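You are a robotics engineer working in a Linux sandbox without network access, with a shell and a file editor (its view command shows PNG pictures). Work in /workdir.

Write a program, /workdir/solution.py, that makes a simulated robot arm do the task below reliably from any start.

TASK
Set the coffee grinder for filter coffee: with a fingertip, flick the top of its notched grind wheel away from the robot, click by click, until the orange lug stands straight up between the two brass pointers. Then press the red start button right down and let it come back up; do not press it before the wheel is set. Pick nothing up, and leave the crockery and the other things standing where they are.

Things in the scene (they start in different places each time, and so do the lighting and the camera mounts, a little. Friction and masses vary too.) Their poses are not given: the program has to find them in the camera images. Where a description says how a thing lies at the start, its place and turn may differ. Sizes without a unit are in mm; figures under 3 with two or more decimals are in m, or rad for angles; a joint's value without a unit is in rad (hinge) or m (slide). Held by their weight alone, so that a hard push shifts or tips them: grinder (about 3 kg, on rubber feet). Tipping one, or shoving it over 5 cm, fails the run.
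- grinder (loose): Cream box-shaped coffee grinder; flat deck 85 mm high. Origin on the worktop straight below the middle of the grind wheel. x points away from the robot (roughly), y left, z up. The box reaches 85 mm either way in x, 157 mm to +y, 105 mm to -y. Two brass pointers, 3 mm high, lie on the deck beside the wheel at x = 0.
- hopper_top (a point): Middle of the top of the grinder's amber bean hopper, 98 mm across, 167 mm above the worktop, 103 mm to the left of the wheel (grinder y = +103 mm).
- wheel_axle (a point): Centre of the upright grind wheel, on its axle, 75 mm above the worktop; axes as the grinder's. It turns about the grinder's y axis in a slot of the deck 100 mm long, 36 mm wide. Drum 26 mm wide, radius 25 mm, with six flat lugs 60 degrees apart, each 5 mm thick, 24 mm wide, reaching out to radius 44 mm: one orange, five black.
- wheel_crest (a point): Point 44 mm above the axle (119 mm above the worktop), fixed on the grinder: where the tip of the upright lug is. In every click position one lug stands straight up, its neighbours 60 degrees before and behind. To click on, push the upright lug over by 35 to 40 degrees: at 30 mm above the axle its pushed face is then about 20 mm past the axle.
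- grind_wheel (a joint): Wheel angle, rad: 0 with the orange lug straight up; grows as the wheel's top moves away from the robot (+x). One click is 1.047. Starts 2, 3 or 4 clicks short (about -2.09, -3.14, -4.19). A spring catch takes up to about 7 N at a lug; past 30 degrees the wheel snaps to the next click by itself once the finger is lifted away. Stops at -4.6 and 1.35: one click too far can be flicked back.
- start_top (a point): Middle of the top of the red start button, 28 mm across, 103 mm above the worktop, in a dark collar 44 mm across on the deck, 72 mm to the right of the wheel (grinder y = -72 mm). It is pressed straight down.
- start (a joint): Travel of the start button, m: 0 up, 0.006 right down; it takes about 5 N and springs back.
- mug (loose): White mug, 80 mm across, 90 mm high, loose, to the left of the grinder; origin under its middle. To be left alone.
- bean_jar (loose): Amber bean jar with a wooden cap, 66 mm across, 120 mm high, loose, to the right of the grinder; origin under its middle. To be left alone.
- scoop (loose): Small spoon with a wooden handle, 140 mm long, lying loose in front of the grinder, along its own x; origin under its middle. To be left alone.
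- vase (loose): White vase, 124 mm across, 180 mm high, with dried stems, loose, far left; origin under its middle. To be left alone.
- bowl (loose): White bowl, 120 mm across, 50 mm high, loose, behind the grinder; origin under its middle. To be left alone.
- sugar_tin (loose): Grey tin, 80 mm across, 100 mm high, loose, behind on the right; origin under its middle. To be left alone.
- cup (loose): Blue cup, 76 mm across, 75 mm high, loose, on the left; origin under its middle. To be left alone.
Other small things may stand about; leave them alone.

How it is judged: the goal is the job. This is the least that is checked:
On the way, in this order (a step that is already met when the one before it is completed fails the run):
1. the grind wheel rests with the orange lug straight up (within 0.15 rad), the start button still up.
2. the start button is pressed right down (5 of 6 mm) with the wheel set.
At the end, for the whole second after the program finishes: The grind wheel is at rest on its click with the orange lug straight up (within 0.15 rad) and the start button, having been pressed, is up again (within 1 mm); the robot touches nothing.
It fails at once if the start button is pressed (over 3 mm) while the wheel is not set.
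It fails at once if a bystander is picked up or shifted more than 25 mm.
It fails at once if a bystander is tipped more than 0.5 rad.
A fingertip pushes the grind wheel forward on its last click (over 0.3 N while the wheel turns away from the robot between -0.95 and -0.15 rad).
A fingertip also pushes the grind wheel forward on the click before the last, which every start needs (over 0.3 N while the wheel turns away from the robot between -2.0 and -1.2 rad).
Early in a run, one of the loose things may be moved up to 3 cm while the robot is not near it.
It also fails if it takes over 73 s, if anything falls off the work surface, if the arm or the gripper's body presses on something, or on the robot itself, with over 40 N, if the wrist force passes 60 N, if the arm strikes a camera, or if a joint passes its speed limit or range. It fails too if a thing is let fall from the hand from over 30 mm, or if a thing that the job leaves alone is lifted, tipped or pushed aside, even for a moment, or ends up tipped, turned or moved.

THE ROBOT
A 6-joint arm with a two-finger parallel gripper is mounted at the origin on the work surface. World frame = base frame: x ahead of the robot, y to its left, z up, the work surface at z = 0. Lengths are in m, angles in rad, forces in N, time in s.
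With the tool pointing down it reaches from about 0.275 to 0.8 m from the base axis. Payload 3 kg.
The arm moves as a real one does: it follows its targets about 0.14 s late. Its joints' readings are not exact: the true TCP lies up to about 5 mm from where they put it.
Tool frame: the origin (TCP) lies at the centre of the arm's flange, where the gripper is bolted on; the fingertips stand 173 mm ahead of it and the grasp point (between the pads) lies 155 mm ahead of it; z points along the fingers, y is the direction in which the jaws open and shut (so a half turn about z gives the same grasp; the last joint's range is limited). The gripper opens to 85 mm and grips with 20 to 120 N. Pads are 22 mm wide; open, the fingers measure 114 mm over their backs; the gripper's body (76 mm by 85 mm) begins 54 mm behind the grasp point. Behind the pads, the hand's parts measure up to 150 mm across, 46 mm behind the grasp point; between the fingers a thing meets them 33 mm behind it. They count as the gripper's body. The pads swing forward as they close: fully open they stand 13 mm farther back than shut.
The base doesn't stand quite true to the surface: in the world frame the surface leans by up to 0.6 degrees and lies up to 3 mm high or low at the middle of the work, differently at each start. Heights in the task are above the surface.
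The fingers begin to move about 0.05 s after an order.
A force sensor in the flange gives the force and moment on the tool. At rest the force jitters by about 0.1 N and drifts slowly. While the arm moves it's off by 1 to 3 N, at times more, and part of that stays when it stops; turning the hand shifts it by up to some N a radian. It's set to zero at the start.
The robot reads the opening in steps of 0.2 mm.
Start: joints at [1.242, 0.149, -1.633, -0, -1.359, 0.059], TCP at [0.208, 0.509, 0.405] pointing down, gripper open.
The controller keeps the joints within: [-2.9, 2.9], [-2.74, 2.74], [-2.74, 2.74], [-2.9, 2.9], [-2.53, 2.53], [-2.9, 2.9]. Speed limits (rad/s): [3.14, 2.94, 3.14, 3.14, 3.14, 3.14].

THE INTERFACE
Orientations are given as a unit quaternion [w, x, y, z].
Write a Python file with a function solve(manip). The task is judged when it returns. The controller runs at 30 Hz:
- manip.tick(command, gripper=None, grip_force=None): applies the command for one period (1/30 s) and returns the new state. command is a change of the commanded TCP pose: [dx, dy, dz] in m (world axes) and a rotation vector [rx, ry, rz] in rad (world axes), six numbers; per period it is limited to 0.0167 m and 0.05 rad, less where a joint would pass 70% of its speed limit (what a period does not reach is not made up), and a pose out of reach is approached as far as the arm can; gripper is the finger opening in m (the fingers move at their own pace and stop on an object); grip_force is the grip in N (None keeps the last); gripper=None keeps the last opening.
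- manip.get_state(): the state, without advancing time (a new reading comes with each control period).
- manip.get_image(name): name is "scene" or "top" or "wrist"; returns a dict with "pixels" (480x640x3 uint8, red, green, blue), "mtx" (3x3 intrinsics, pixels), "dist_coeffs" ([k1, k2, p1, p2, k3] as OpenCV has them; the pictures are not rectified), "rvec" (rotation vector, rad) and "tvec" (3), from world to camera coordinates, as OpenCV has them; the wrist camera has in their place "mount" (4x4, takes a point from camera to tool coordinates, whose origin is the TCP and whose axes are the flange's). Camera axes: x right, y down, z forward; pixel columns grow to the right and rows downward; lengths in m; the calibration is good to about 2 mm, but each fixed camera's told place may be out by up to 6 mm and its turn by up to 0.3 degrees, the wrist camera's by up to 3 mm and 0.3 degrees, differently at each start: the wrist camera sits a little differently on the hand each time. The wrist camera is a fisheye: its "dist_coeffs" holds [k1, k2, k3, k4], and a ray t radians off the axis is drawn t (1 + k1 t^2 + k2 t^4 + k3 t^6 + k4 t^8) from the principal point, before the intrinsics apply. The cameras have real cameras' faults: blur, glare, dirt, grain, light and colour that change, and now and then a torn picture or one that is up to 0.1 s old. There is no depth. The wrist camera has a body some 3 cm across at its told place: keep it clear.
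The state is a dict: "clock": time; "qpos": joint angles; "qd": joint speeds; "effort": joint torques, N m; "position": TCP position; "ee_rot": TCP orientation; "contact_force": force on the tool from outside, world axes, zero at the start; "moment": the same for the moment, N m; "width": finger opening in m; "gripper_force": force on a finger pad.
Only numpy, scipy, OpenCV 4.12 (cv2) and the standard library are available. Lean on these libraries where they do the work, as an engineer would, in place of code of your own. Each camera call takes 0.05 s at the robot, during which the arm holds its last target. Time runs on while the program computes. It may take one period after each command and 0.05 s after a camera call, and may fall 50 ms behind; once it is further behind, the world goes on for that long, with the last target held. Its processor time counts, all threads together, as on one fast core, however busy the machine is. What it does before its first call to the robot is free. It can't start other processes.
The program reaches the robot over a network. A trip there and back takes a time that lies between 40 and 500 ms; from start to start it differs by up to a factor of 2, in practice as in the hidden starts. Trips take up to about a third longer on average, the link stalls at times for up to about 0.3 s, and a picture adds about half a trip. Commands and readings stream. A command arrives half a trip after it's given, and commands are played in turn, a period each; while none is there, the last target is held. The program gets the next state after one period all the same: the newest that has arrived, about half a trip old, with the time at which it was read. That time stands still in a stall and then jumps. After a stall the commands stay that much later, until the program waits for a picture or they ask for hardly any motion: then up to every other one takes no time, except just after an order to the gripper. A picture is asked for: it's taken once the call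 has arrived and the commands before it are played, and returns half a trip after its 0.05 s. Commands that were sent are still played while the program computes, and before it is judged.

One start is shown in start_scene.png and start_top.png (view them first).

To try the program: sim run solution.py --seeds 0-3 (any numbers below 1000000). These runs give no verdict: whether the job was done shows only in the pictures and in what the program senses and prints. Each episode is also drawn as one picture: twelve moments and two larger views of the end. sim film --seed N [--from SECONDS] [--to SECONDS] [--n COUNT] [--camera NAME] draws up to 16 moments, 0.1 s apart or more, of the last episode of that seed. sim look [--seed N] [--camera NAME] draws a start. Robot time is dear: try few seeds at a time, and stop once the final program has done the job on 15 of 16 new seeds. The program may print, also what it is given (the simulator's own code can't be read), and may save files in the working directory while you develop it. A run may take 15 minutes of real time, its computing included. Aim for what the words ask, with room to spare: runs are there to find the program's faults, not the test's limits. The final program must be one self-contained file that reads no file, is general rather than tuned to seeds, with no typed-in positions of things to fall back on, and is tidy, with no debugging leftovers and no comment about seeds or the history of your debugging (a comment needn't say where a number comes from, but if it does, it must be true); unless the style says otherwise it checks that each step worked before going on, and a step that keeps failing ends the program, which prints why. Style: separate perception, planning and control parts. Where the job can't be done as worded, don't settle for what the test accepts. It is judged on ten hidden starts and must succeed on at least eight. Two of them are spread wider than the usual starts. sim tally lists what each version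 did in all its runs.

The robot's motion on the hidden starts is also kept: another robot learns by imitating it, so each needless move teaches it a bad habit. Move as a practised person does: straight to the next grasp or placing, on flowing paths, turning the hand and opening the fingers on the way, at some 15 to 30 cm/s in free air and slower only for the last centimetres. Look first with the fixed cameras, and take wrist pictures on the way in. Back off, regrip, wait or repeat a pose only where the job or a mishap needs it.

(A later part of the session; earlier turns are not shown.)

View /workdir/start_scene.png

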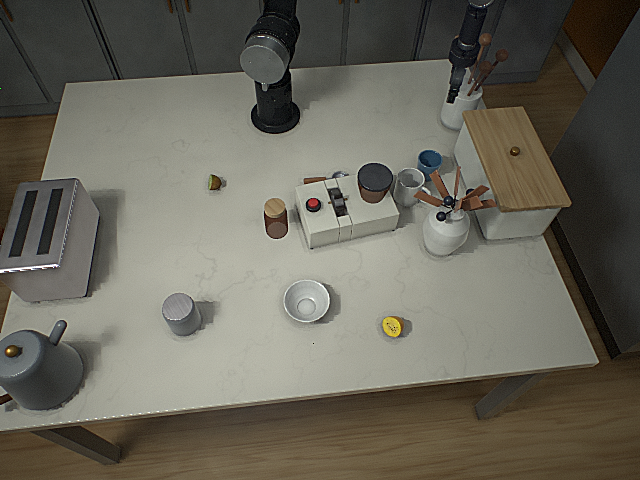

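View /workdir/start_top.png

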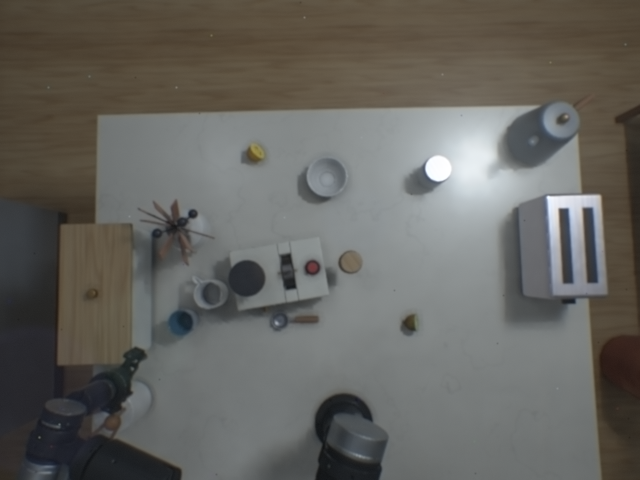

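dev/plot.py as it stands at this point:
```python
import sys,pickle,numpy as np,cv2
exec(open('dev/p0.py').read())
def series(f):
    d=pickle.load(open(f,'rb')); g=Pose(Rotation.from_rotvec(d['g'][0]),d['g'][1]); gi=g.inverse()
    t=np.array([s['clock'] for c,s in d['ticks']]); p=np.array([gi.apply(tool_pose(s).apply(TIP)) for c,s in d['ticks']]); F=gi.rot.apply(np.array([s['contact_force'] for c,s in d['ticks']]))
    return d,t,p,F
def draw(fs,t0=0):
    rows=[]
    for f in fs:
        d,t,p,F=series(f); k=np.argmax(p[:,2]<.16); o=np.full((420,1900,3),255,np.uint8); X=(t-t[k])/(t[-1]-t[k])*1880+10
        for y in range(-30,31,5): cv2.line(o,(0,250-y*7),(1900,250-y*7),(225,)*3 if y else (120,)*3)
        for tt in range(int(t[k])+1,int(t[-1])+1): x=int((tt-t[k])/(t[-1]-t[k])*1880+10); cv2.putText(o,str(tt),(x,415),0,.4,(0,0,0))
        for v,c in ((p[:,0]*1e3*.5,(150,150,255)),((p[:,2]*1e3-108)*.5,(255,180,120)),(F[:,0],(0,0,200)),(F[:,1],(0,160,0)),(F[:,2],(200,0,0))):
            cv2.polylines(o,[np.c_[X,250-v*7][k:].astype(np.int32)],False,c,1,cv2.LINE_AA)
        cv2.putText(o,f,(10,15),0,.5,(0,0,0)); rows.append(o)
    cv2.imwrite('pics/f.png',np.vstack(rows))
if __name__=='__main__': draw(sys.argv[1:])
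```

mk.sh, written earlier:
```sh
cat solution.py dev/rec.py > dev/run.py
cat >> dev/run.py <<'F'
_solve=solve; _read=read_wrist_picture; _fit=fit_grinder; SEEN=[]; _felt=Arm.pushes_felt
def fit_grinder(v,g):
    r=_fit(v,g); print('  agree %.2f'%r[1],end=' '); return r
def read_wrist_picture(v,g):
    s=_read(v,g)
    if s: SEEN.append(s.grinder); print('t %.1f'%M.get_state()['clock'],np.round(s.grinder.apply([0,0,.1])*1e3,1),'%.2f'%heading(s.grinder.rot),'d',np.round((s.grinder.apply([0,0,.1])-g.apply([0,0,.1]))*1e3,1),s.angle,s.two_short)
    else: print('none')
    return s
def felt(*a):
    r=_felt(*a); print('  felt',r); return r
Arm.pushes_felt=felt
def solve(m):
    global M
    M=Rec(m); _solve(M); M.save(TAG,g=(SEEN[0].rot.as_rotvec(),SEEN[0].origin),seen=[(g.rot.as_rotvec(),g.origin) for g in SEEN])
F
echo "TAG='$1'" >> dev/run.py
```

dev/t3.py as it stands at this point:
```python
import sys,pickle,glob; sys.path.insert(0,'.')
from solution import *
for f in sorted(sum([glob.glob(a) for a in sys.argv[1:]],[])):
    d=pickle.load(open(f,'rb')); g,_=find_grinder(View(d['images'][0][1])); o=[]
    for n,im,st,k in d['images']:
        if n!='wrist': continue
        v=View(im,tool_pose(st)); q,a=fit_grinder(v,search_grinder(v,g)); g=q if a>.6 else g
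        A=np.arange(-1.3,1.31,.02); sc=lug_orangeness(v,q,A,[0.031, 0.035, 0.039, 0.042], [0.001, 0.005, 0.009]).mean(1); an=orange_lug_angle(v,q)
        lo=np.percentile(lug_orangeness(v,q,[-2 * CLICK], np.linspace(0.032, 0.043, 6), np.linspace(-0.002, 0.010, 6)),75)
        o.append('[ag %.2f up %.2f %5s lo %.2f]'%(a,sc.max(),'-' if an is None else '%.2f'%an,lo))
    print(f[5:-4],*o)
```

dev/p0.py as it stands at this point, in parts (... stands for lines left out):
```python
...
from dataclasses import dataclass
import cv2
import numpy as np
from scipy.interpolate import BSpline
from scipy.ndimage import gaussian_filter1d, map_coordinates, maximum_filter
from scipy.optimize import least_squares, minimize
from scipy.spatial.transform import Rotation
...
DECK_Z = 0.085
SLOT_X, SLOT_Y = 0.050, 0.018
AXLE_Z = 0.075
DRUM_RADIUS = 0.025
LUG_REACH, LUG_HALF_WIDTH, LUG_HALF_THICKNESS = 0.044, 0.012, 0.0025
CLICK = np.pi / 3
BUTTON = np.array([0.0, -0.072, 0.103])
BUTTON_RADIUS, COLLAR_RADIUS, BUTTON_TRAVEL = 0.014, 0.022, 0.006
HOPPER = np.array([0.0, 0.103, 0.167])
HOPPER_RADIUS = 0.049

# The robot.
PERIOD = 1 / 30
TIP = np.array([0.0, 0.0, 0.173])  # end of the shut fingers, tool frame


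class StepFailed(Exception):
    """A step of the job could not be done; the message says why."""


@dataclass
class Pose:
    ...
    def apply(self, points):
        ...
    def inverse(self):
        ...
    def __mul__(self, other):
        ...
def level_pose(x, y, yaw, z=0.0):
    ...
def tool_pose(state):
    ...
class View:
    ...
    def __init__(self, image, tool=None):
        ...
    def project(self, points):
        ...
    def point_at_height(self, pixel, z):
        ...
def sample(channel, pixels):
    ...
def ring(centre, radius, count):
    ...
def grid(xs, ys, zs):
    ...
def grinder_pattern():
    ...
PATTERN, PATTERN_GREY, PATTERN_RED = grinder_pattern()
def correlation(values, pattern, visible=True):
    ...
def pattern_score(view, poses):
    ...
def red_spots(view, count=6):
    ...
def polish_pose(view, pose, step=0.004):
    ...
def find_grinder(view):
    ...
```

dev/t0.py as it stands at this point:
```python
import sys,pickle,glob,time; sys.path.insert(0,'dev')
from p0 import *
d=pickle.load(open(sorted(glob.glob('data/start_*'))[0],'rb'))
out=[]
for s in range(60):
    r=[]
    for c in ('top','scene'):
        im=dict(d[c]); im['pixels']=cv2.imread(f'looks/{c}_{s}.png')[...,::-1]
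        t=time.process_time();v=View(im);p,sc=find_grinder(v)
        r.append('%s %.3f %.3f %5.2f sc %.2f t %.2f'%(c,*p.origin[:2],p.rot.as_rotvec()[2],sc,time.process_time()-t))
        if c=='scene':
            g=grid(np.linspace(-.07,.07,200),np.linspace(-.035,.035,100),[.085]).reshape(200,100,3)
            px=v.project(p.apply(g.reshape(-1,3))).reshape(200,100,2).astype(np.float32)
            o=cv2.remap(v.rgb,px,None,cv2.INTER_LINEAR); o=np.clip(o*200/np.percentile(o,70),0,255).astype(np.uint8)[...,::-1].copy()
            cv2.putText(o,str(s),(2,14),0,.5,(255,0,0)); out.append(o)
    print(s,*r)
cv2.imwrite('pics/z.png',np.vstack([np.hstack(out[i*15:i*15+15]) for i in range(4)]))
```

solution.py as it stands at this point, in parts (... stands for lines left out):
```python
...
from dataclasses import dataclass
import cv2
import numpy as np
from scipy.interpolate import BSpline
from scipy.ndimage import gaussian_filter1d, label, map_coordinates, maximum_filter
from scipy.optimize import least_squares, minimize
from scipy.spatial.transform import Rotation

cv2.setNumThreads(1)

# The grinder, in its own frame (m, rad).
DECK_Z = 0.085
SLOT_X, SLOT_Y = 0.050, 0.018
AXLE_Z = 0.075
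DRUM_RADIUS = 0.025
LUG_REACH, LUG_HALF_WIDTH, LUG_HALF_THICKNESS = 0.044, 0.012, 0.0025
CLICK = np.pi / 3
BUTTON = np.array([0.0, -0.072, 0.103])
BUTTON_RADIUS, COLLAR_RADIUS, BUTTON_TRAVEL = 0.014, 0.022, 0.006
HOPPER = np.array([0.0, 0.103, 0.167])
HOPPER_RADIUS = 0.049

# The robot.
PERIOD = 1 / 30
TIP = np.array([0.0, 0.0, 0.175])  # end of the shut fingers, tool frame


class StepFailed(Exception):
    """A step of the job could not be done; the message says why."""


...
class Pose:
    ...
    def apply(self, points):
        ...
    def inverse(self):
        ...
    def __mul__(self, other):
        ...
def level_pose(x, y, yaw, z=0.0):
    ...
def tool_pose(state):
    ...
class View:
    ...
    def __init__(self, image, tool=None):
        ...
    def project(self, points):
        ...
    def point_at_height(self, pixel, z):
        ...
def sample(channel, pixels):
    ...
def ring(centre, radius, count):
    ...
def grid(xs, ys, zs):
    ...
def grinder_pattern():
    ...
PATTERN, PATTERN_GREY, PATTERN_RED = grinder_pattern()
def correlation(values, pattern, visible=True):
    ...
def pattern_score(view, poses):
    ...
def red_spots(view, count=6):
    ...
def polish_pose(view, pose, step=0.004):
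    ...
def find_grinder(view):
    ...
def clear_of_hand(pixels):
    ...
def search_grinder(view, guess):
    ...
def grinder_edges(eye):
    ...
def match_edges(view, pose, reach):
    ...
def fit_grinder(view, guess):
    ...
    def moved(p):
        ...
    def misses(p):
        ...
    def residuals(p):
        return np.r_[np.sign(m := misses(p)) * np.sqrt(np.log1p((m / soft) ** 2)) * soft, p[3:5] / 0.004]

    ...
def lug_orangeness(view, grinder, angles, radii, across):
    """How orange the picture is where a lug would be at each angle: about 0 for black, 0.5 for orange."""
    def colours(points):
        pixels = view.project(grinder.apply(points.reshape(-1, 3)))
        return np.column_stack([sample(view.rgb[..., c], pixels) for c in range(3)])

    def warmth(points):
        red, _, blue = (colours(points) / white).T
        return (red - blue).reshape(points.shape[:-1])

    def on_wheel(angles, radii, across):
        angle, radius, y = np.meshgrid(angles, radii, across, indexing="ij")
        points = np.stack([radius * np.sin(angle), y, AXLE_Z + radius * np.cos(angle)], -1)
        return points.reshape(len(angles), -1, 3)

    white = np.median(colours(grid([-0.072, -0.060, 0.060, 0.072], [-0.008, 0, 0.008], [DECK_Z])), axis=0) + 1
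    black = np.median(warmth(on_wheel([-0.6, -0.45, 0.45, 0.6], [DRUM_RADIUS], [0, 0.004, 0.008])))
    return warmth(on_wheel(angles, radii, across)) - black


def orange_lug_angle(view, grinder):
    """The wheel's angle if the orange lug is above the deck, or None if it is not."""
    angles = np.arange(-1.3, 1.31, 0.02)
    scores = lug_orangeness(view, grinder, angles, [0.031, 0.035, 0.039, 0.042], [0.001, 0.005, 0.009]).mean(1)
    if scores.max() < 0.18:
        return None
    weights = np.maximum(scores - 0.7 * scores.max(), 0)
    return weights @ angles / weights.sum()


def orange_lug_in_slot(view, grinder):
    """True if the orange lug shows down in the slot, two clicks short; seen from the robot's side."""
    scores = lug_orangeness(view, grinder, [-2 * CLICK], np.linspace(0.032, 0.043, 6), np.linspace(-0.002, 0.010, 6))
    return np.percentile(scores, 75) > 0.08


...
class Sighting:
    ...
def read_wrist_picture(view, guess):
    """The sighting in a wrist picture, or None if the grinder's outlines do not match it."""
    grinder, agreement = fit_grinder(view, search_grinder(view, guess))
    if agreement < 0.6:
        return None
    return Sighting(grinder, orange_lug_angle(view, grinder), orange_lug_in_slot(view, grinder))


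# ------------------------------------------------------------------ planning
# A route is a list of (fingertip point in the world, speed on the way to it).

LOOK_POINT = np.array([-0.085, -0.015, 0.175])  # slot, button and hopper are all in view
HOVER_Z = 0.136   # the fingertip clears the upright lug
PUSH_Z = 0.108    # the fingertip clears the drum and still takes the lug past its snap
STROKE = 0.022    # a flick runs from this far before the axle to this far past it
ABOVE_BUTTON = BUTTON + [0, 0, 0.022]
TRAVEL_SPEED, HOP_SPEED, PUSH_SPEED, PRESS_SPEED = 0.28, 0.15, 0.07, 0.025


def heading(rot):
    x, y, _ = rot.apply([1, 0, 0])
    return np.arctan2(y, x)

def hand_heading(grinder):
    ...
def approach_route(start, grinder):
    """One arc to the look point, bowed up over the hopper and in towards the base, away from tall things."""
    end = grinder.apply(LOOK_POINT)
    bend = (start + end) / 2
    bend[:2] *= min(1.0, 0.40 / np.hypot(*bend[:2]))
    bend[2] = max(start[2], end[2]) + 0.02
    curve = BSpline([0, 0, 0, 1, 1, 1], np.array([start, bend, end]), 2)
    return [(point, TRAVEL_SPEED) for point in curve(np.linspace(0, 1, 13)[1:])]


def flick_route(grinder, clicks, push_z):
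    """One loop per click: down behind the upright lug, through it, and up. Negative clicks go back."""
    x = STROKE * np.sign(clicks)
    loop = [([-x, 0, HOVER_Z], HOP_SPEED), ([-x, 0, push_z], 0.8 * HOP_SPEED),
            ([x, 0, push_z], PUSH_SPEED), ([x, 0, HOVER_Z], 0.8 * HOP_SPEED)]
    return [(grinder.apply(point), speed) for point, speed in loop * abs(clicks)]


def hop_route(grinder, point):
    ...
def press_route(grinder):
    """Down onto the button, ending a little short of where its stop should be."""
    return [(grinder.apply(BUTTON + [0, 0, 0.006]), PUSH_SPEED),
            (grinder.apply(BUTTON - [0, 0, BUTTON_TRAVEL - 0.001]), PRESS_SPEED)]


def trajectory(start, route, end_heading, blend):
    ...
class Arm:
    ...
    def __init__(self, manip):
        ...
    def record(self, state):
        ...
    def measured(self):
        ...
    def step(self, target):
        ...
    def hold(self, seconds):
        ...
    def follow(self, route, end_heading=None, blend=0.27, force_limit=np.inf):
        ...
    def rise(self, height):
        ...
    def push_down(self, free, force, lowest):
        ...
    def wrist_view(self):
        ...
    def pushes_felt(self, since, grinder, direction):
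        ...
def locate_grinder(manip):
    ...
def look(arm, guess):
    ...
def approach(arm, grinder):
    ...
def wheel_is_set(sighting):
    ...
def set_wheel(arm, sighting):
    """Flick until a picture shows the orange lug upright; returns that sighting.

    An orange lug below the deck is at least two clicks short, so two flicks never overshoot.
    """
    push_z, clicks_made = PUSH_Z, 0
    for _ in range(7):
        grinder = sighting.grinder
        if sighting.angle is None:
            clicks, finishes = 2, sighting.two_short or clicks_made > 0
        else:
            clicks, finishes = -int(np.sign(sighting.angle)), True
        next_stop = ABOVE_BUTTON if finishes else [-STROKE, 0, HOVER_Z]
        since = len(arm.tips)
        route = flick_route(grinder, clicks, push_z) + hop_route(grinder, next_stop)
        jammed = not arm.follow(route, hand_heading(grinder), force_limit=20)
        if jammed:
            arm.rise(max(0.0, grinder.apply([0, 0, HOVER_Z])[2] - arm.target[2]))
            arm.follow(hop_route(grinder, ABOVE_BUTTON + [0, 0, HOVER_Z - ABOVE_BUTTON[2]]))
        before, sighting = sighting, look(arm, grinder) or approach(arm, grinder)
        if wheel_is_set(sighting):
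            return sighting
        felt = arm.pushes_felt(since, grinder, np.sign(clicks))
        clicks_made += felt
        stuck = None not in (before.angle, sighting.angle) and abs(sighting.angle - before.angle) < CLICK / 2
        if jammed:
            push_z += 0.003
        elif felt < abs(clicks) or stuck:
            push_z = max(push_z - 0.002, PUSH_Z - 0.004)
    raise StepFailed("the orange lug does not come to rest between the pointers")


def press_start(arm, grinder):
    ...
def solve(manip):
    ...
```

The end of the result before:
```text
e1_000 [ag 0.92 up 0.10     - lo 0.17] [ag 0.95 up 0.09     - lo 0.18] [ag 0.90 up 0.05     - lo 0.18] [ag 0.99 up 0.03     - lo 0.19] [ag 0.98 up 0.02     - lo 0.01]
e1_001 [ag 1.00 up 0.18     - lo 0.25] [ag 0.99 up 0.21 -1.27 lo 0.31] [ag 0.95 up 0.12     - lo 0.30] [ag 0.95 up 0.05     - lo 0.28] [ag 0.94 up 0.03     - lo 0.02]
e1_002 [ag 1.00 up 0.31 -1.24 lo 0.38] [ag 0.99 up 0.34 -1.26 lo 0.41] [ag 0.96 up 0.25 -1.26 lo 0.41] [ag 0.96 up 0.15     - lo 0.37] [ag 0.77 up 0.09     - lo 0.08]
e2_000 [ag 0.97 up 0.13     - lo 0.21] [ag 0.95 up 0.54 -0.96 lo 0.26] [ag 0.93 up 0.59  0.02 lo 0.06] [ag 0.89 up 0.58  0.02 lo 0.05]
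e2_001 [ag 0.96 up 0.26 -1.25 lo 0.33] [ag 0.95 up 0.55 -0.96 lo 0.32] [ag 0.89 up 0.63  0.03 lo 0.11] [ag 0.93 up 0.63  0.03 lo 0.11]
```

```bash
cd /workdir; python - <<'E'
s=open('solution.py').read()
s=s.replace("angles = np.arange(-1.3, 1.31, 0.02)","angles = np.linspace(-CLICK, CLICK, 105)")
s=s.replace("-int(np.sign(sighting.angle)), True","-round(sighting.angle / CLICK), True")
open('solution.py','w').write(s)
E
sed -i 's/np.arange(-1.3,1.31,.02)/np.linspace(-CLICK,CLICK,105)/' dev/t3.py; python dev/t3.py 'data/e[12]_*'; sh dev/mk.sh a; sim run dev/run.py --seeds 3-7; python dev/t3.py 'data/a_*'; python dev/plot.py data/a_00[0-3]*
```

View /workdir/pics/f.png

```text
e1_000 [ag 0.92 up 0.02     - lo 0.17] [ag 0.95 up 0.01     - lo 0.18] [ag 0.90 up 0.01     - lo 0.18] [ag 0.99 up 0.01     - lo 0.19] [ag 0.98 up 0.02     - lo 0.01]
e1_001 [ag 1.00 up 0.05     - lo 0.25] [ag 0.99 up 0.05     - lo 0.31] [ag 0.95 up 0.03     - lo 0.30] [ag 0.95 up 0.03     - lo 0.28] [ag 0.94 up 0.03     - lo 0.02]
e1_002 [ag 1.00 up 0.17     - lo 0.38] [ag 0.99 up 0.13     - lo 0.41] [ag 0.96 up 0.09     - lo 0.41] [ag 0.96 up 0.07     - lo 0.37] [ag 0.77 up 0.08     - lo 0.08]
e2_000 [ag 0.97 up 0.05     - lo 0.21] [ag 0.95 up 0.54 -0.88 lo 0.26] [ag 0.93 up 0.59  0.02 lo 0.06] [ag 0.89 up 0.58  0.02 lo 0.05]
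e2_001 [ag 0.96 up 0.14     - lo 0.33] [ag 0.95 up 0.55 -0.88 lo 0.32] [ag 0.89 up 0.63  0.03 lo 0.11] [ag 0.93 up 0.63  0.03 lo 0.11]
seed 3: ran (11.83 s)
  peaks (forces smoothed over 0.04 s; joint_speed as a share of its limit): {'wrist_N': 10.01, 'joint_speed': 0.31}
  printed:
      agree 0.94 t 3.7 [579.4 -18.2 100.1] 0.29 d [0.5 0.2 0.1] None True
      agree 0.96 t 8.0 [580.  -19.9  98.3] 0.28 d [ 0.5 -1.7 -1.8] -0.01989650850087757 False
      agree 0.97 t 10.4 [578.9 -17.5 101.2] 0.28 d [-1.1  2.3  2.9] -0.016098088961783694 False
    Done: the orange lug is upright and the start button was pressed to its stop.
    saved data/a_000.pkl
seed 4: ran (14.1 s)
  peaks (forces smoothed over 0.04 s; joint_speed as a share of its limit): {'wrist_N': 13.88, 'joint_speed': 0.31}
  printed:
      agree 0.93 t 3.4 [494.6  47.6 102.2] -0.00 d [ 5.2 -5.2  2.2] None False
      agree 0.94 t 7.7 [491.5  50.4 101.2] -0.01 d [-3.1  2.8 -1. ] -0.8696163305683444 True
      felt 2
      agree 0.87 t 10.2 [493.7  47.  103.2] 0.02 d [ 2.1 -3.4  2. ] 0.03154901453248219 False
      agree 0.88 t 12.6 [493.1  47.2 103. ] 0.01 d [-0.6  0.1 -0.2] 0.0349364801398157 False
    Done: the orange lug is upright and the start button was pressed to its stop.
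    saved data/a_003.pkl
seed 5: ran (13.67 s)
  peaks (forces smoothed over 0.04 s; joint_speed as a share of its limit): {'wrist_N': 10.41, 'joint_speed': 0.3}
  printed:
      agree 0.96 t 3.5 [602.3  63.5  99.5] 0.03 d [ 2.8 -3.8 -0.5] None False
      agree 0.96 t 7.6 [601.8  64.   98.8] 0.03 d [-0.5  0.5 -0.7] -0.877254191656898 True
      felt 2
      agree 0.95 t 10.0 [602.4  63.9  99.3] 0.04 d [ 0.6 -0.2  0.5] 0.0004576464643413865 False
      agree 0.95 t 12.3 [601.9  64.8  99.6] 0.04 d [-0.5  0.9  0.3] 0.003752432172038547 False
    Done: the orange lug is upright and the start button was pressed to its stop.
    saved data/a_002.pkl
seed 6: ran (12.02 s)
  peaks (forces smoothed over 0.04 s; joint_speed as a share of its limit): {'wrist_N': 26.5, 'joint_speed': 0.23}
  printed:
      agree 0.95 t 3.3 [476.9  42.9 105. ] -0.24 d [ 2.7 -4.   5. ] None True
      agree 0.93 t 7.5 [476.1  42.7 107. ] -0.23 d [-0.8 -0.2  2. ] 0.031091856988930775 True
      agree 0.93 t 10.6 [475.5  42.8 108.1] -0.23 d [-0.5  0.1  1.1] 0.03498824280657932 True
    Done: the orange lug is upright and the start button was pressed to its stop.
    saved data/a_001.pkl
seed 7: ran (15.26 s, 0.05 s of it while the program computed)
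  peaks (forces smoothed over 0.04 s; joint_speed as a share of its limit): {'wrist_N': 25.67, 'joint_speed': 0.29}
  printed:
      agree 0.92 t 2.9 [488.1 187.3 104.5] 0.01 d [ 1.4 -3.1  4.5] None False
      agree 1.00 t 7.0 [486.4 188.6 104.2] 0.01 d [-1.7  1.3 -0.4] None True
      felt 2
      agree 0.89 t 10.9 [486.6 186.7 104.2] 0.01 d [ 0.2 -1.9 -0. ] -0.017282885690105693 False
      agree 0.84 t 13.8 [486.  186.2 105.3] 0.01 d [-0.6 -0.5  1.1] -0.014798532152256433 False
    Done: the orange lug is upright and the start button was pressed to its stop.
    saved data/a_004.pkl
seed 3 drawn, picture: /workdir/pics/film_11_3.png
seed 4 drawn, picture: /workdir/pics/film_11_4.png
seed 5 drawn, picture: /workdir/pics/film_11_5.png
seed 6 drawn, picture: /workdir/pics/film_11_6.png
seed 7 drawn, picture: /workdir/pics/film_11_7.png
5 run
a_000 [ag 0.94 up 0.06     - lo 0.23] [ag 0.96 up 0.63 -0.02 lo 0.04] [ag 0.97 up 0.61 -0.02 lo 0.04]
a_001 [ag 0.95 up 0.04     - lo 0.21] [ag 0.93 up 0.54  0.03 lo 0.09] [ag 0.93 up 0.56  0.03 lo 0.10]
a_002 [ag 0.96 up 0.06     - lo 0.03] [ag 0.96 up 0.59 -0.88 lo 0.43] [ag 0.95 up 0.64  0.00 lo 0.04] [ag 0.95 up 0.64  0.00 lo 0.04]
a_003 [ag 0.93 up 0.03     - lo 0.02] [ag 0.94 up 0.51 -0.87 lo 0.28] [ag 0.87 up 0.58  0.03 lo 0.08] [ag 0.88 up 0.58  0.03 lo 0.07]
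a_004 [ag 0.92 up 0.08     - lo 0.06] [ag 1.00 up 0.06     - lo 0.29] [ag 0.89 up 0.58 -0.02 lo 0.01] [ag 0.84 up 0.57 -0.01 lo 0.01]
```

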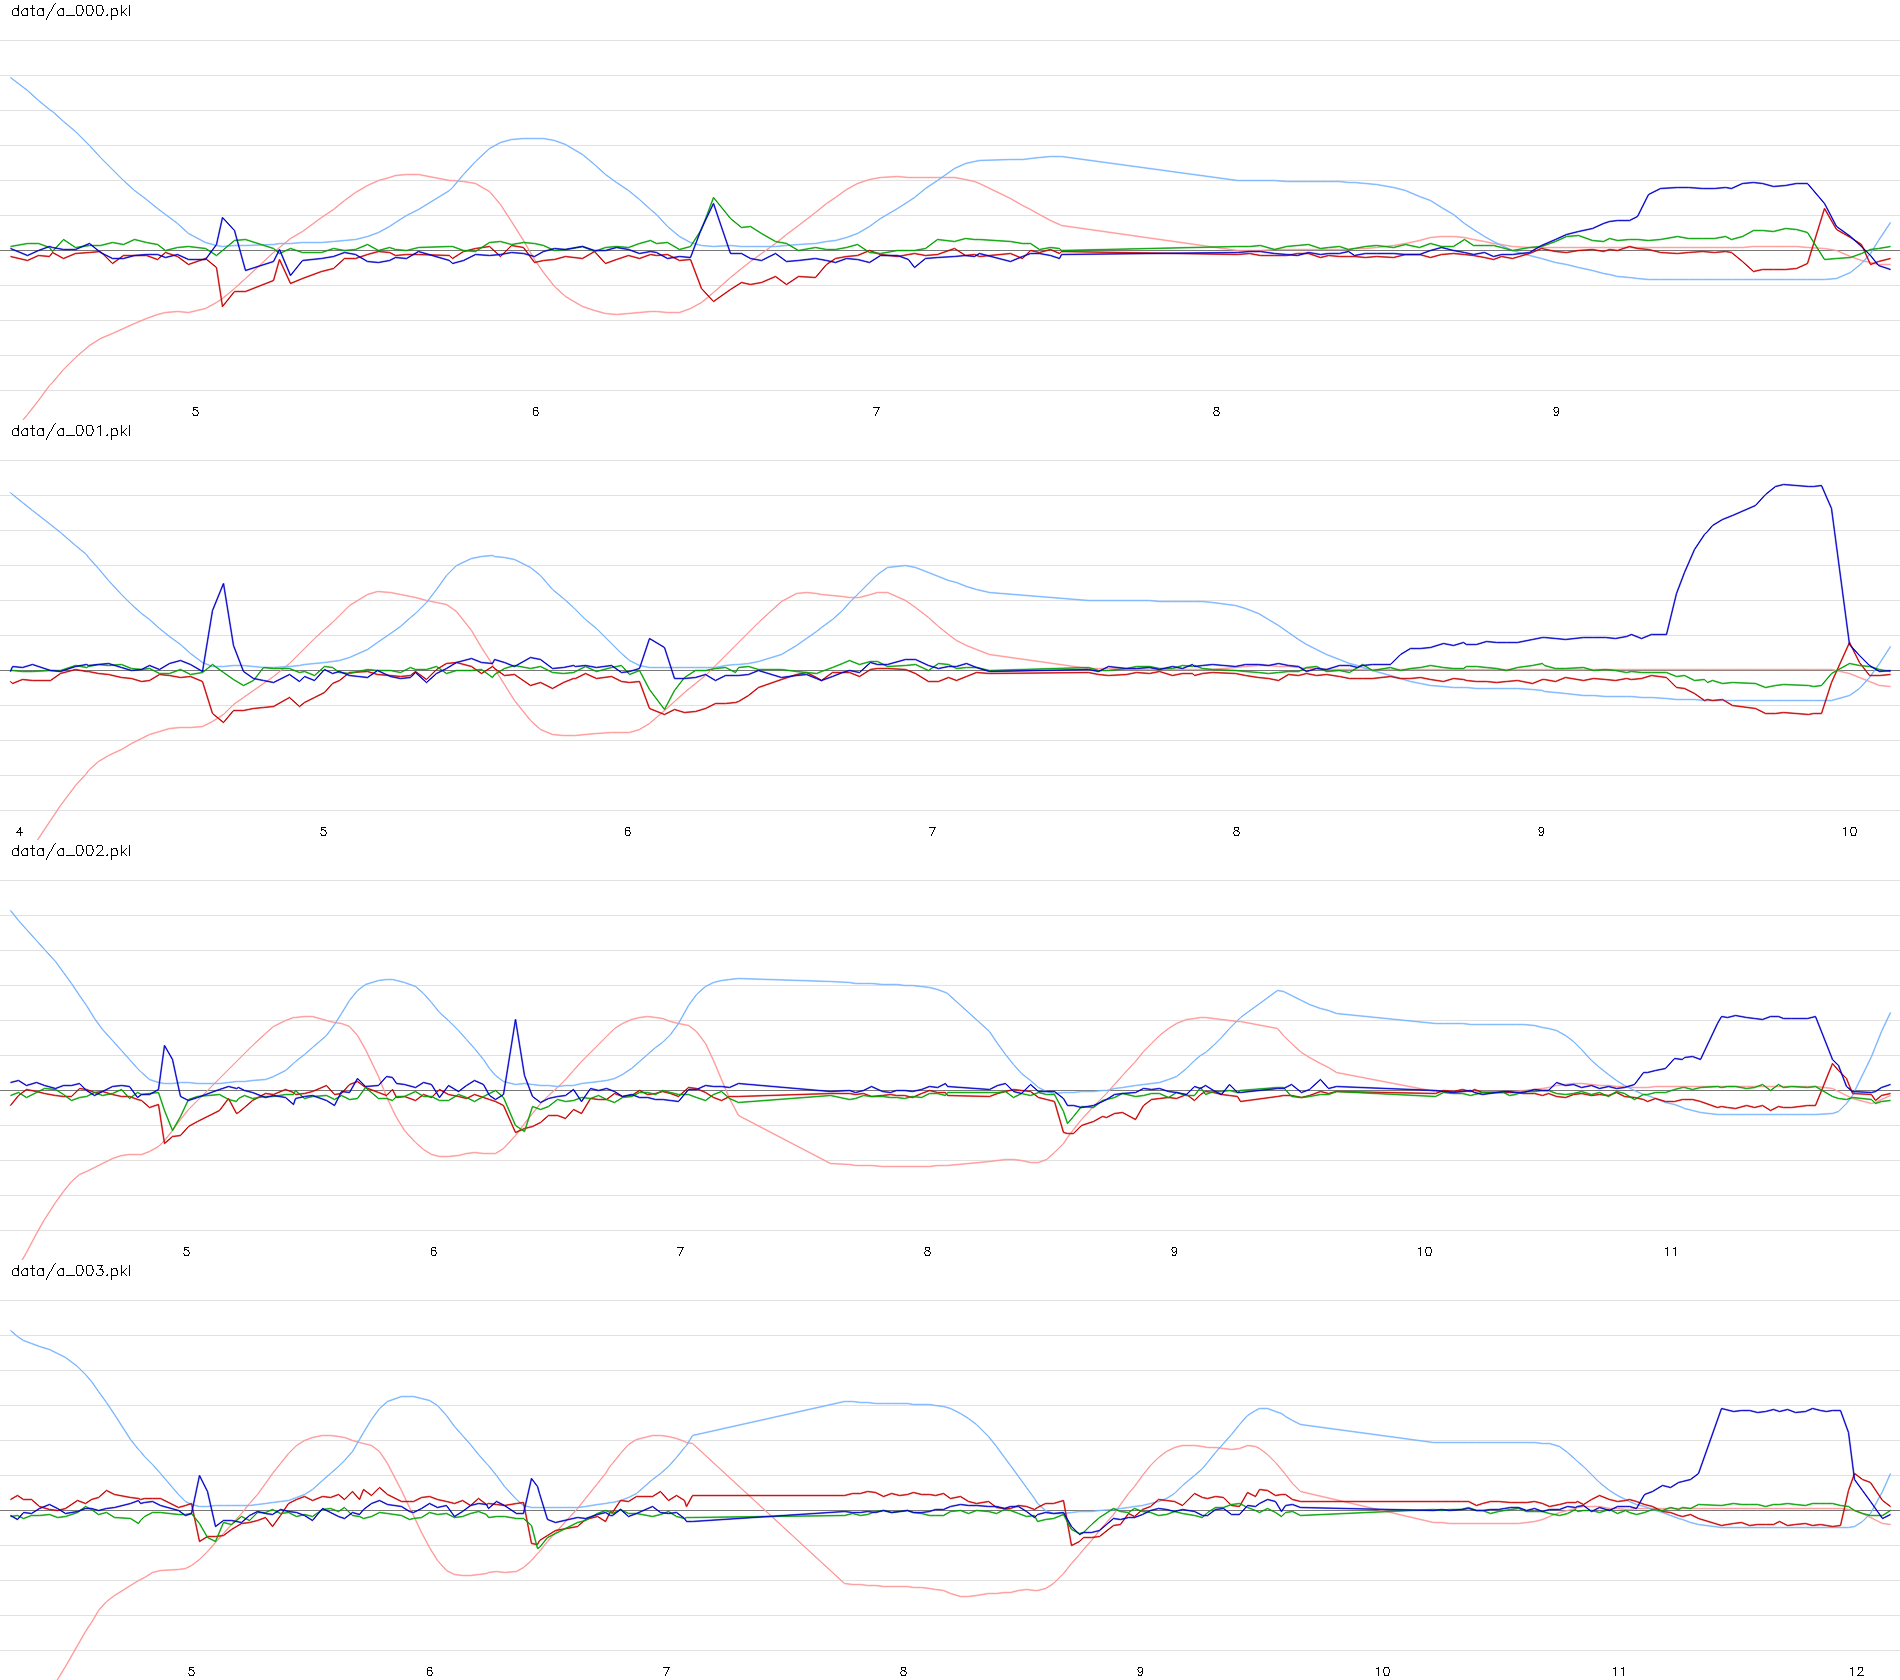

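```bash
cd /workdir; cat > dev/t4.py <<'E'
import sys,pickle,glob; sys.path.insert(0,'.')
from solution import *
np.set_printoptions(suppress=True,precision=1,linewidth=170)
for f in sorted(sum([glob.glob(a) for a in sys.argv[1:]],[])):
    d=pickle.load(open(f,'rb')); T=d['ticks']; tips=np.array([tool_pose(s).apply(TIP) for c,s in T]); F=np.array([s['contact_force'] for c,s in T])
    G=[Pose(Rotation.from_rotvec(a),b) for a,b in d['seen']]
    loc=G[0].inverse().apply(tips); on=np.nonzero((loc[:,1]<-.06)&(loc[:,2]<.11))[0]; i=on[np.argmax(F[on,2])]
    stop=tips[i,2]+(F[i,2]-5)*4e-5
    print(f,'stop err per sighting',np.array([stop-g.apply(BUTTON)[2]+.006 for g in G])*1e3,'Fmax %.0f'%F[i,2], 'flick Fz %.1f'%F[loc[:,1]>-.02,2].max())
    for n,im,st,k in d['images']:
        if n=='wrist' and k+4<len(T) and len(sys.argv)<3: print('    clk %.2f prev %.2f'%(st['clock'],T[k-1][1]['clock']),'qd %.3f'%np.abs(st['qd']).max(),[(round(T[j][1]['clock']-st['clock'],2),(tips[j]-tool_pose(st).apply(TIP))*1e3) for j in (k,k+2,k+4)])
E
python dev/t4.py 'data/a_*'; python - <<'E'
import sys,pickle; sys.path.insert(0,'.')
from solution import *
np.set_printoptions(suppress=True,precision=1,linewidth=170)
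d=pickle.load(open('data/a_000.pkl','rb')); T=d['ticks']; k=d['images'][1][3]
c=np.cumsum([c[:3] for c,s in T],0); p=np.array([s['position'] for c,s in T])
for i in range(k-26,k+3): print(i,'%.2f'%T[i][1]['clock'],(c[i]-c[k-1])*1e3,(p[i]-p[k+2])*1e3)
E
```

View /workdir/pics/film_11_7.png

```text
data/a_000.pkl stop err per sighting [ 0.8  2.6 -0.3] Fmax 10 flick Fz 6.6
    clk 3.72 prev 3.32 qd 0.011 [(0.02, array([ 0.1, -0. , -0. ])), (0.08, array([ 0.3, -0.1, -0.1])), (0.16, array([ 0.4, -0.3, -0.2]))]
    clk 8.04 prev 7.56 qd 0.003 [(0.03, array([ 0., -0., -0.])), (0.1, array([ 0.1, -0. , -0.1])), (0.17, array([ 0.1, -0. , -0.2]))]
data/a_001.pkl stop err per sighting [ 1.1 -0.8 -1.9] Fmax 27 flick Fz 12.3
    clk 3.29 prev 2.77 qd 0.010 [(0.03, array([ 0. , -0. , -0.1])), (0.08, array([ 0.2, -0. , -0. ])), (0.15, array([0.8, 0. , 0.4]))]
    clk 7.52 prev 7.20 qd 0.010 [(0.01, array([ 0., -0., -0.])), (0.08, array([-0. , -0. , -0.1])), (0.17, array([-0.1, -0. , -0.2]))]
data/a_002.pkl stop err per sighting [2.2 3.  2.5 2.2] Fmax 11 flick Fz 10.1
    clk 3.52 prev 3.21 qd 0.007 [(0.03, array([ 0.1, -0. ,  0. ])), (0.13, array([ 0.4, -0.1, -0.1])), (0.17, array([ 0.5, -0.1, -0.1]))]
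    clk 7.59 prev 7.25 qd 0.015 [(0.03, array([-0.1, -0. , -0.2])), (0.13, array([-0.5,  0.7, -0.7])), (0.2, array([-0.8,  1.3, -1. ]))]
    clk 10.04 prev 9.68 qd 0.008 [(0.03, array([ 0.,  0., -0.])), (0.11, array([-0. , -0. , -0.1])), (0.17, array([-0.1,  0. , -0.2]))]
data/a_003.pkl stop err per sighting [4.3 4.6 2.6 2.9] Fmax 15 flick Fz 5.0
    clk 3.44 prev 2.91 qd 0.008 [(0.03, array([ 0.1, -0. , -0. ])), (0.1, array([ 0.2, -0.1, -0.1])), (0.17, array([ 0.3, -0.2, -0.1]))]
    clk 7.73 prev 7.12 qd 0.014 [(0.03, array([-0.2,  0.2, -0.2])), (0.1, array([-0.6,  0.5, -0.5])), (0.17, array([-0.8,  0.6, -0.7]))]
    clk 10.23 prev 9.69 qd 0.003 [(0.02, array([-0., -0., -0.])), (0.08, array([-0.1, -0. , -0.1])), (0.17, array([-0.1, -0. , -0.1]))]
data/a_004.pkl stop err per sighting [ 0.5  0.5  0.6 -0.5] Fmax 27 flick Fz 14.9
    clk 2.91 prev 2.49 qd 0.012 [(0.02, array([ 0.1,  0. , -0. ])), (0.08, array([ 0.3,  0. , -0.1])), (0.17, array([ 0.5,  0. , -0.2]))]
    clk 7.04 prev 6.59 qd 0.020 [(0.03, array([-0. ,  0.1, -0.1])), (0.09, array([-0.2,  0.2, -0.3])), (0.16, array([-0.3,  0.3, -0.4]))]
    clk 10.88 prev 10.46 qd 0.003 [(0.03, array([-0. , -0. , -0.1])), (0.09, array([-0.1, -0. , -0.1])), (0.16, array([-0.2, -0.1, -0.2]))]
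66 2.47 [-49.3  83.9  20.1] [-110.5  188.9   41.6]
67 2.50 [-44.7  75.9  18.3] [-106.6  180.7   39.3]
68 2.53 [-40.1  68.   16.6] [-102.5  172.5   37.4]
69 2.56 [-35.5  60.1  14.8] [-99.3 166.5  36.1]
70 2.59 [-31.   52.3  12.9] [-94.9 158.5  34.6]
71 2.62 [-26.5  44.7  11.1] [-90.4 150.5  33.3]
72 2.69 [-22.2  37.4   9.4] [-81.3 134.6  30.7]
73 2.72 [-18.1  30.5   7.7] [-77.9 128.7  29.7]
74 2.74 [-14.4  24.2   6.1] [-74.5 122.8  28.6]
75 2.77 [-11.1  18.6   4.7] [-69.9 114.8  27.2]
76 2.83 [-8.2 13.7  3.5] [-63.1 103.   24.9]
77 2.86 [-5.8  9.7  2.5] [-58.5  95.1  23.3]
78 2.91 [-3.9  6.5  1.7] [-51.6  83.3  20.9]
79 2.94 [-2.4  4.1  1. ] [-47.   75.5  19.2]
80 2.97 [-1.4  2.3  0.6] [-43.6  69.6  17.9]
81 2.99 [-0.7  1.2  0.3] [-40.1  63.8  16.7]
82 3.02 [-0.3  0.5  0.1] [-35.6  56.2  14.9]
83 3.07 [-0.1  0.2  0. ] [-30.1  46.9  12.8]
84 3.10 [-0.  0.  0.] [-26.   39.8  11.1]
85 3.13 [-0.  0.  0.] [-22.   33.2   9.4]
86 3.16 [0. 0. 0.] [-19.3  28.5   8.2]
87 3.19 [0. 0. 0.] [-16.   22.9   6.7]
88 3.23 [0. 0. 0.] [-13.1  17.9   5.4]
89 3.25 [0. 0. 0.] [-11.2  14.6   4.5]
90 3.28 [0. 0. 0.] [-9.  10.8  3.5]
91 3.32 [0. 0. 0.] [-7.3  7.8  2.6]
92 3.73 [ 0.1  0.1 -0.1] [-0.2  0.1  0.1]
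93 3.77 [ 0.5  0.3 -0.4] [-0.1  0.1  0.1]
94 3.80 [ 1.6  1.  -1.1] [0. 0. 0.]
```

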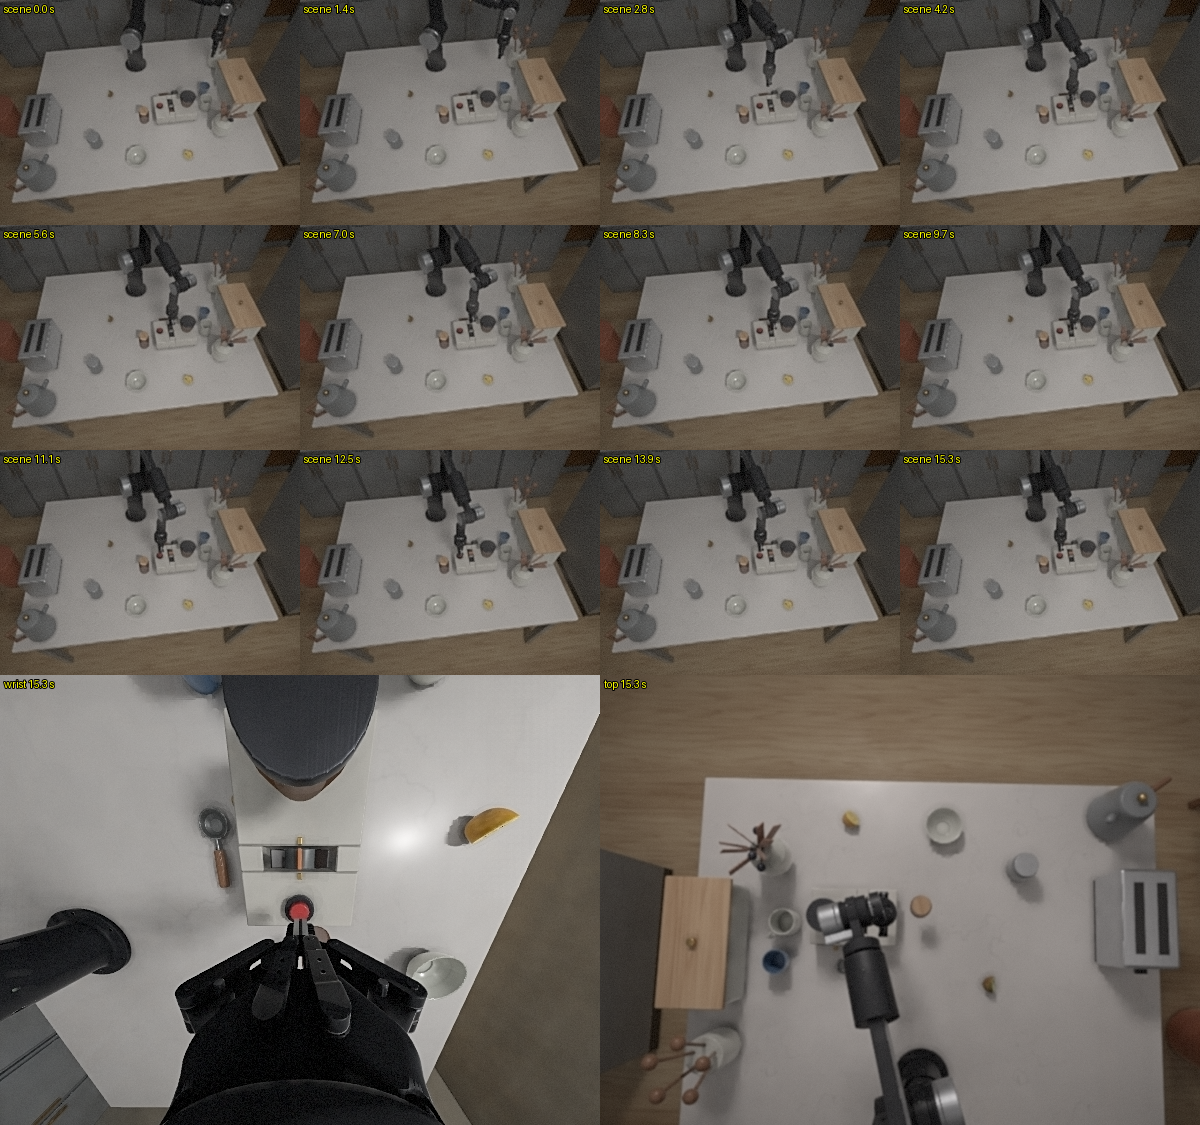

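```bash
cd /workdir; python - <<'E'
s=open('solution.py').read()
def rep(a,b):
    global s
    assert s.count(a)==1,a
    s=s.replace(a,b)
rep("0.175])  # end of the shut fingers, tool frame","0.173])  # end of the shut fingers, tool frame\nHEIGHT_BIAS = 0.0035  # touch finds the grinder about this much higher than wrist pictures do")
rep("LUG_REACH, LUG_HALF_WIDTH, LUG_HALF_THICKNESS = 0.044, 0.012, 0.0025\n","")
rep("SLOT_X, SLOT_Y = 0.050, 0.018\n","")
rep("BUTTON_RADIUS, COLLAR_RADIUS, BUTTON_TRAVEL = 0.014, 0.022, 0.006","BUTTON_TRAVEL = 0.006")
rep("HOPPER_RADIUS = 0.049\n","")
rep("red, _, blue = (colours(points) / white).T","red, _, blue = ((colours(points) - haze) / (white - haze + 1)).T")
rep("[DECK_Z])), axis=0) + 1\n    black","[DECK_Z])), axis=0)\n    slot = grid(np.linspace(-0.046, 0.046, 24), np.linspace(-0.012, 0.015, 8), [DECK_Z])\n    haze = np.percentile(colours(slot).mean(1), 5)\n    black")
rep("about 0 for black, 0.5 for orange","about 0 for black, 0.7 for orange")
rep("[0.031, 0.035, 0.039, 0.042]","[0.031, 0.034, 0.037, 0.040]")
rep("scores.max() < 0.18","scores.max() < 0.3")
rep("75) > 0.08","75) > 0.13")
rep("    return Sighting(grinder, orange","    return Sighting(Pose(grinder.rot, grinder.origin + [0, 0, HEIGHT_BIAS]),\n                    orange")
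rep("PUSH_Z = 0.108    #","PUSH_Z = 0.1065   #")
rep("HOVER_Z = 0.136 ","HOVER_Z = 0.134 ")
rep("STROKE = 0.022    # a flick runs from this far before the axle to this far past it","RUN_UP = 0.031    # a flick starts this far before the axle, the finger's shoulder clear of the lug,\nFOLLOW_THROUGH = 0.022  # and ends this far past it")
rep('''    x = STROKE * np.sign(clicks)
    loop = [([-x, 0, HOVER_Z], HOP_SPEED), ([-x, 0, push_z], 0.8 * HOP_SPEED),
            ([x, 0, push_z], PUSH_SPEED), ([x, 0, HOVER_Z], 0.8 * HOP_SPEED)]''','''    start, end = np.sign(clicks) * np.array([-RUN_UP, FOLLOW_THROUGH])
    loop = [([start, 0, HOVER_Z], HOP_SPEED), ([start, 0, push_z], 0.8 * HOP_SPEED),
            ([end, 0, push_z], PUSH_SPEED), ([end, 0, HOVER_Z], 0.8 * HOP_SPEED)]''')
rep("[-STROKE, 0, HOVER_Z]","[-RUN_UP, 0, HOVER_Z]")
rep("0.28, 0.15, 0.07, 0.025","0.28, 0.17, 0.08, 0.025")
rep("    bend[:2] *= min(1.0, 0.40 / np.hypot(*bend[:2]))","    reach = np.hypot(*bend[:2])\n    bend[:2] *= 1 - np.clip(reach - 0.40, 0, 0.3 * np.linalg.norm(end - start)) / reach")
rep("ending a little short of where its stop should be","as far as its stop should be")
rep("BUTTON_TRAVEL - 0.001]","BUTTON_TRAVEL + 0.0005]")
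rep("ABOVE_BUTTON + [0, 0, HOVER_Z - ABOVE_BUTTON[2]]","[0, BUTTON[1], HOVER_Z]")
rep('''        return np.r_[np.sign(m := misses(p)) * np.sqrt(np.log1p((m / soft) ** 2)) * soft, p[3:5] / 0.004]''','''        """Misses under a Cauchy loss, and a prior that the grinder stands about as level as guessed."""
        scaled = misses(p) / soft
        return np.r_[soft * np.sign(scaled) * np.sqrt(np.log1p(scaled ** 2)), p[3:5] / 0.004]''')
open('solution.py','w').write(s)
E
sed -i 's/\[0.031, 0.035, 0.039, 0.042\]/[0.031, 0.034, 0.037, 0.040]/' dev/t3.py; python dev/t3.py 'data/e[12]_*' 'data/a_*'
cat > dev/t5.py <<'E'
import sys,pickle,glob; sys.path.insert(0,'.')
from solution import *
rng=np.random.default_rng(0); np.set_printoptions(suppress=True,precision=1)
n=bad=wrong=0; Z=[]
for f in sorted(sum([glob.glob(a) for a in sys.argv[1:]],[])):
    d=pickle.load(open(f,'rb')); g,_=find_grinder(View(d['images'][0][1]))
    W=[i for i in d['images'] if i[0]=='wrist']
    for j,(_,im,st,k) in enumerate(W):
        ref=read_wrist_picture(View(im,tool_pose(st)),g)
        for t in range(8 if j==0 else 3):
            a=rng.uniform(0,6.3); r=rng.uniform(.02,.05) if j==0 else rng.uniform(0,.01)
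            im2=dict(im); p=im['pixels'].astype(np.float32); h=rng.uniform(0,.5)
            p=cv2.GaussianBlur(p,(0,0),rng.uniform(.3,1.6))*(1-h)+h*p.mean()*1.5; p=p*rng.uniform(.85,1.15,3)*rng.uniform(.6,1.2)+rng.normal(0,rng.uniform(0,5),p.shape); im2['pixels']=np.clip(p,0,255).astype(np.uint8)
            s=read_wrist_picture(View(im2,tool_pose(st)),g*level_pose(r*np.cos(a),r*np.sin(a),rng.uniform(-.12,.12) if j==0 else 0)); n+=1
            if s is None: bad+=1; print(f,j,'none'); continue
            e=(s.grinder.apply([0,0,.1])-ref.grinder.apply([0,0,.1]))*1e3; Z.append(e)
            if np.abs(e).max()>2 or (s.angle is None)!=(ref.angle is None) or (j==0 and s.two_short!=ref.two_short) or (s.angle is not None and abs(s.angle-ref.angle)>.06): wrong+=1; print(f,j,e,s.angle,ref.angle,s.two_short,ref.two_short)
print(n,bad,wrong,np.std(Z,0))
# score of the best wrong match in the fixed cameras
d=pickle.load(open(sorted(glob.glob('data/start_*'))[0],'rb')); w=[]
for s in range(60):
    for c in ('top','scene'):
        im=dict(d[c]); im['pixels']=cv2.imread(f'looks/{c}_{s}.png')[...,::-1].copy(); v=View(im); p,sc=find_grinder(v)
        cv2.circle(im['pixels'],tuple(v.project(p.apply(BUTTON)).astype(int)),12,(120,120,120),-1); q,sc2=find_grinder(View(im)); 
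        if q is not None and np.linalg.norm(q.origin-p.origin)>.03: w.append(sc2)
print(np.sort(w)[-6:]*100)
E
python dev/t5.py 'data/e2_*' 'data/a_*'
```

```text
a_000 [ag 0.94 up 0.07     - lo 0.26] [ag 0.96 up 0.74 -0.02 lo 0.05] [ag 0.97 up 0.72 -0.02 lo 0.05]
a_001 [ag 0.95 up 0.04     - lo 0.26] [ag 0.93 up 0.70  0.03 lo 0.12] [ag 0.93 up 0.71  0.04 lo 0.13]
a_002 [ag 0.96 up 0.06     - lo 0.03] [ag 0.96 up 0.64 -0.88 lo 0.46] [ag 0.95 up 0.70  0.00 lo 0.05] [ag 0.95 up 0.69  0.00 lo 0.04]
a_003 [ag 0.93 up 0.04     - lo 0.03] [ag 0.94 up 0.60 -0.87 lo 0.34] [ag 0.87 up 0.71  0.03 lo 0.10] [ag 0.88 up 0.70  0.04 lo 0.09]
a_004 [ag 0.92 up 0.09     - lo 0.07] [ag 1.00 up 0.07     - lo 0.35] [ag 0.89 up 0.74 -0.02 lo 0.01] [ag 0.84 up 0.72 -0.01 lo 0.01]
e1_000 [ag 0.92 up 0.02     - lo 0.22] [ag 0.95 up 0.02     - lo 0.23] [ag 0.90 up 0.01     - lo 0.23] [ag 0.99 up 0.02     - lo 0.24] [ag 0.98 up 0.03     - lo 0.02]
e1_001 [ag 1.00 up 0.07     - lo 0.31] [ag 0.99 up 0.07     - lo 0.38] [ag 0.95 up 0.04     - lo 0.37] [ag 0.95 up 0.04     - lo 0.35] [ag 0.94 up 0.04     - lo 0.03]
e1_002 [ag 1.00 up 0.20     - lo 0.46] [ag 0.99 up 0.15     - lo 0.48] [ag 0.96 up 0.10     - lo 0.48] [ag 0.96 up 0.08     - lo 0.43] [ag 0.77 up 0.08     - lo 0.09]
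e2_000 [ag 0.97 up 0.06     - lo 0.26] [ag 0.95 up 0.64 -0.88 lo 0.32] [ag 0.93 up 0.78  0.02 lo 0.09] [ag 0.89 up 0.78  0.02 lo 0.08]
e2_001 [ag 0.96 up 0.16     - lo 0.40] [ag 0.95 up 0.63 -0.88 lo 0.37] [ag 0.89 up 0.78  0.03 lo 0.14] [ag 0.93 up 0.77  0.03 lo 0.13]
data/a_001.pkl 1 none
data/a_003.pkl 3 none
113 2 0 [0.1 0.1 0.2]
[62.3 62.5 64.6 65.7 66.5 66.7]
```

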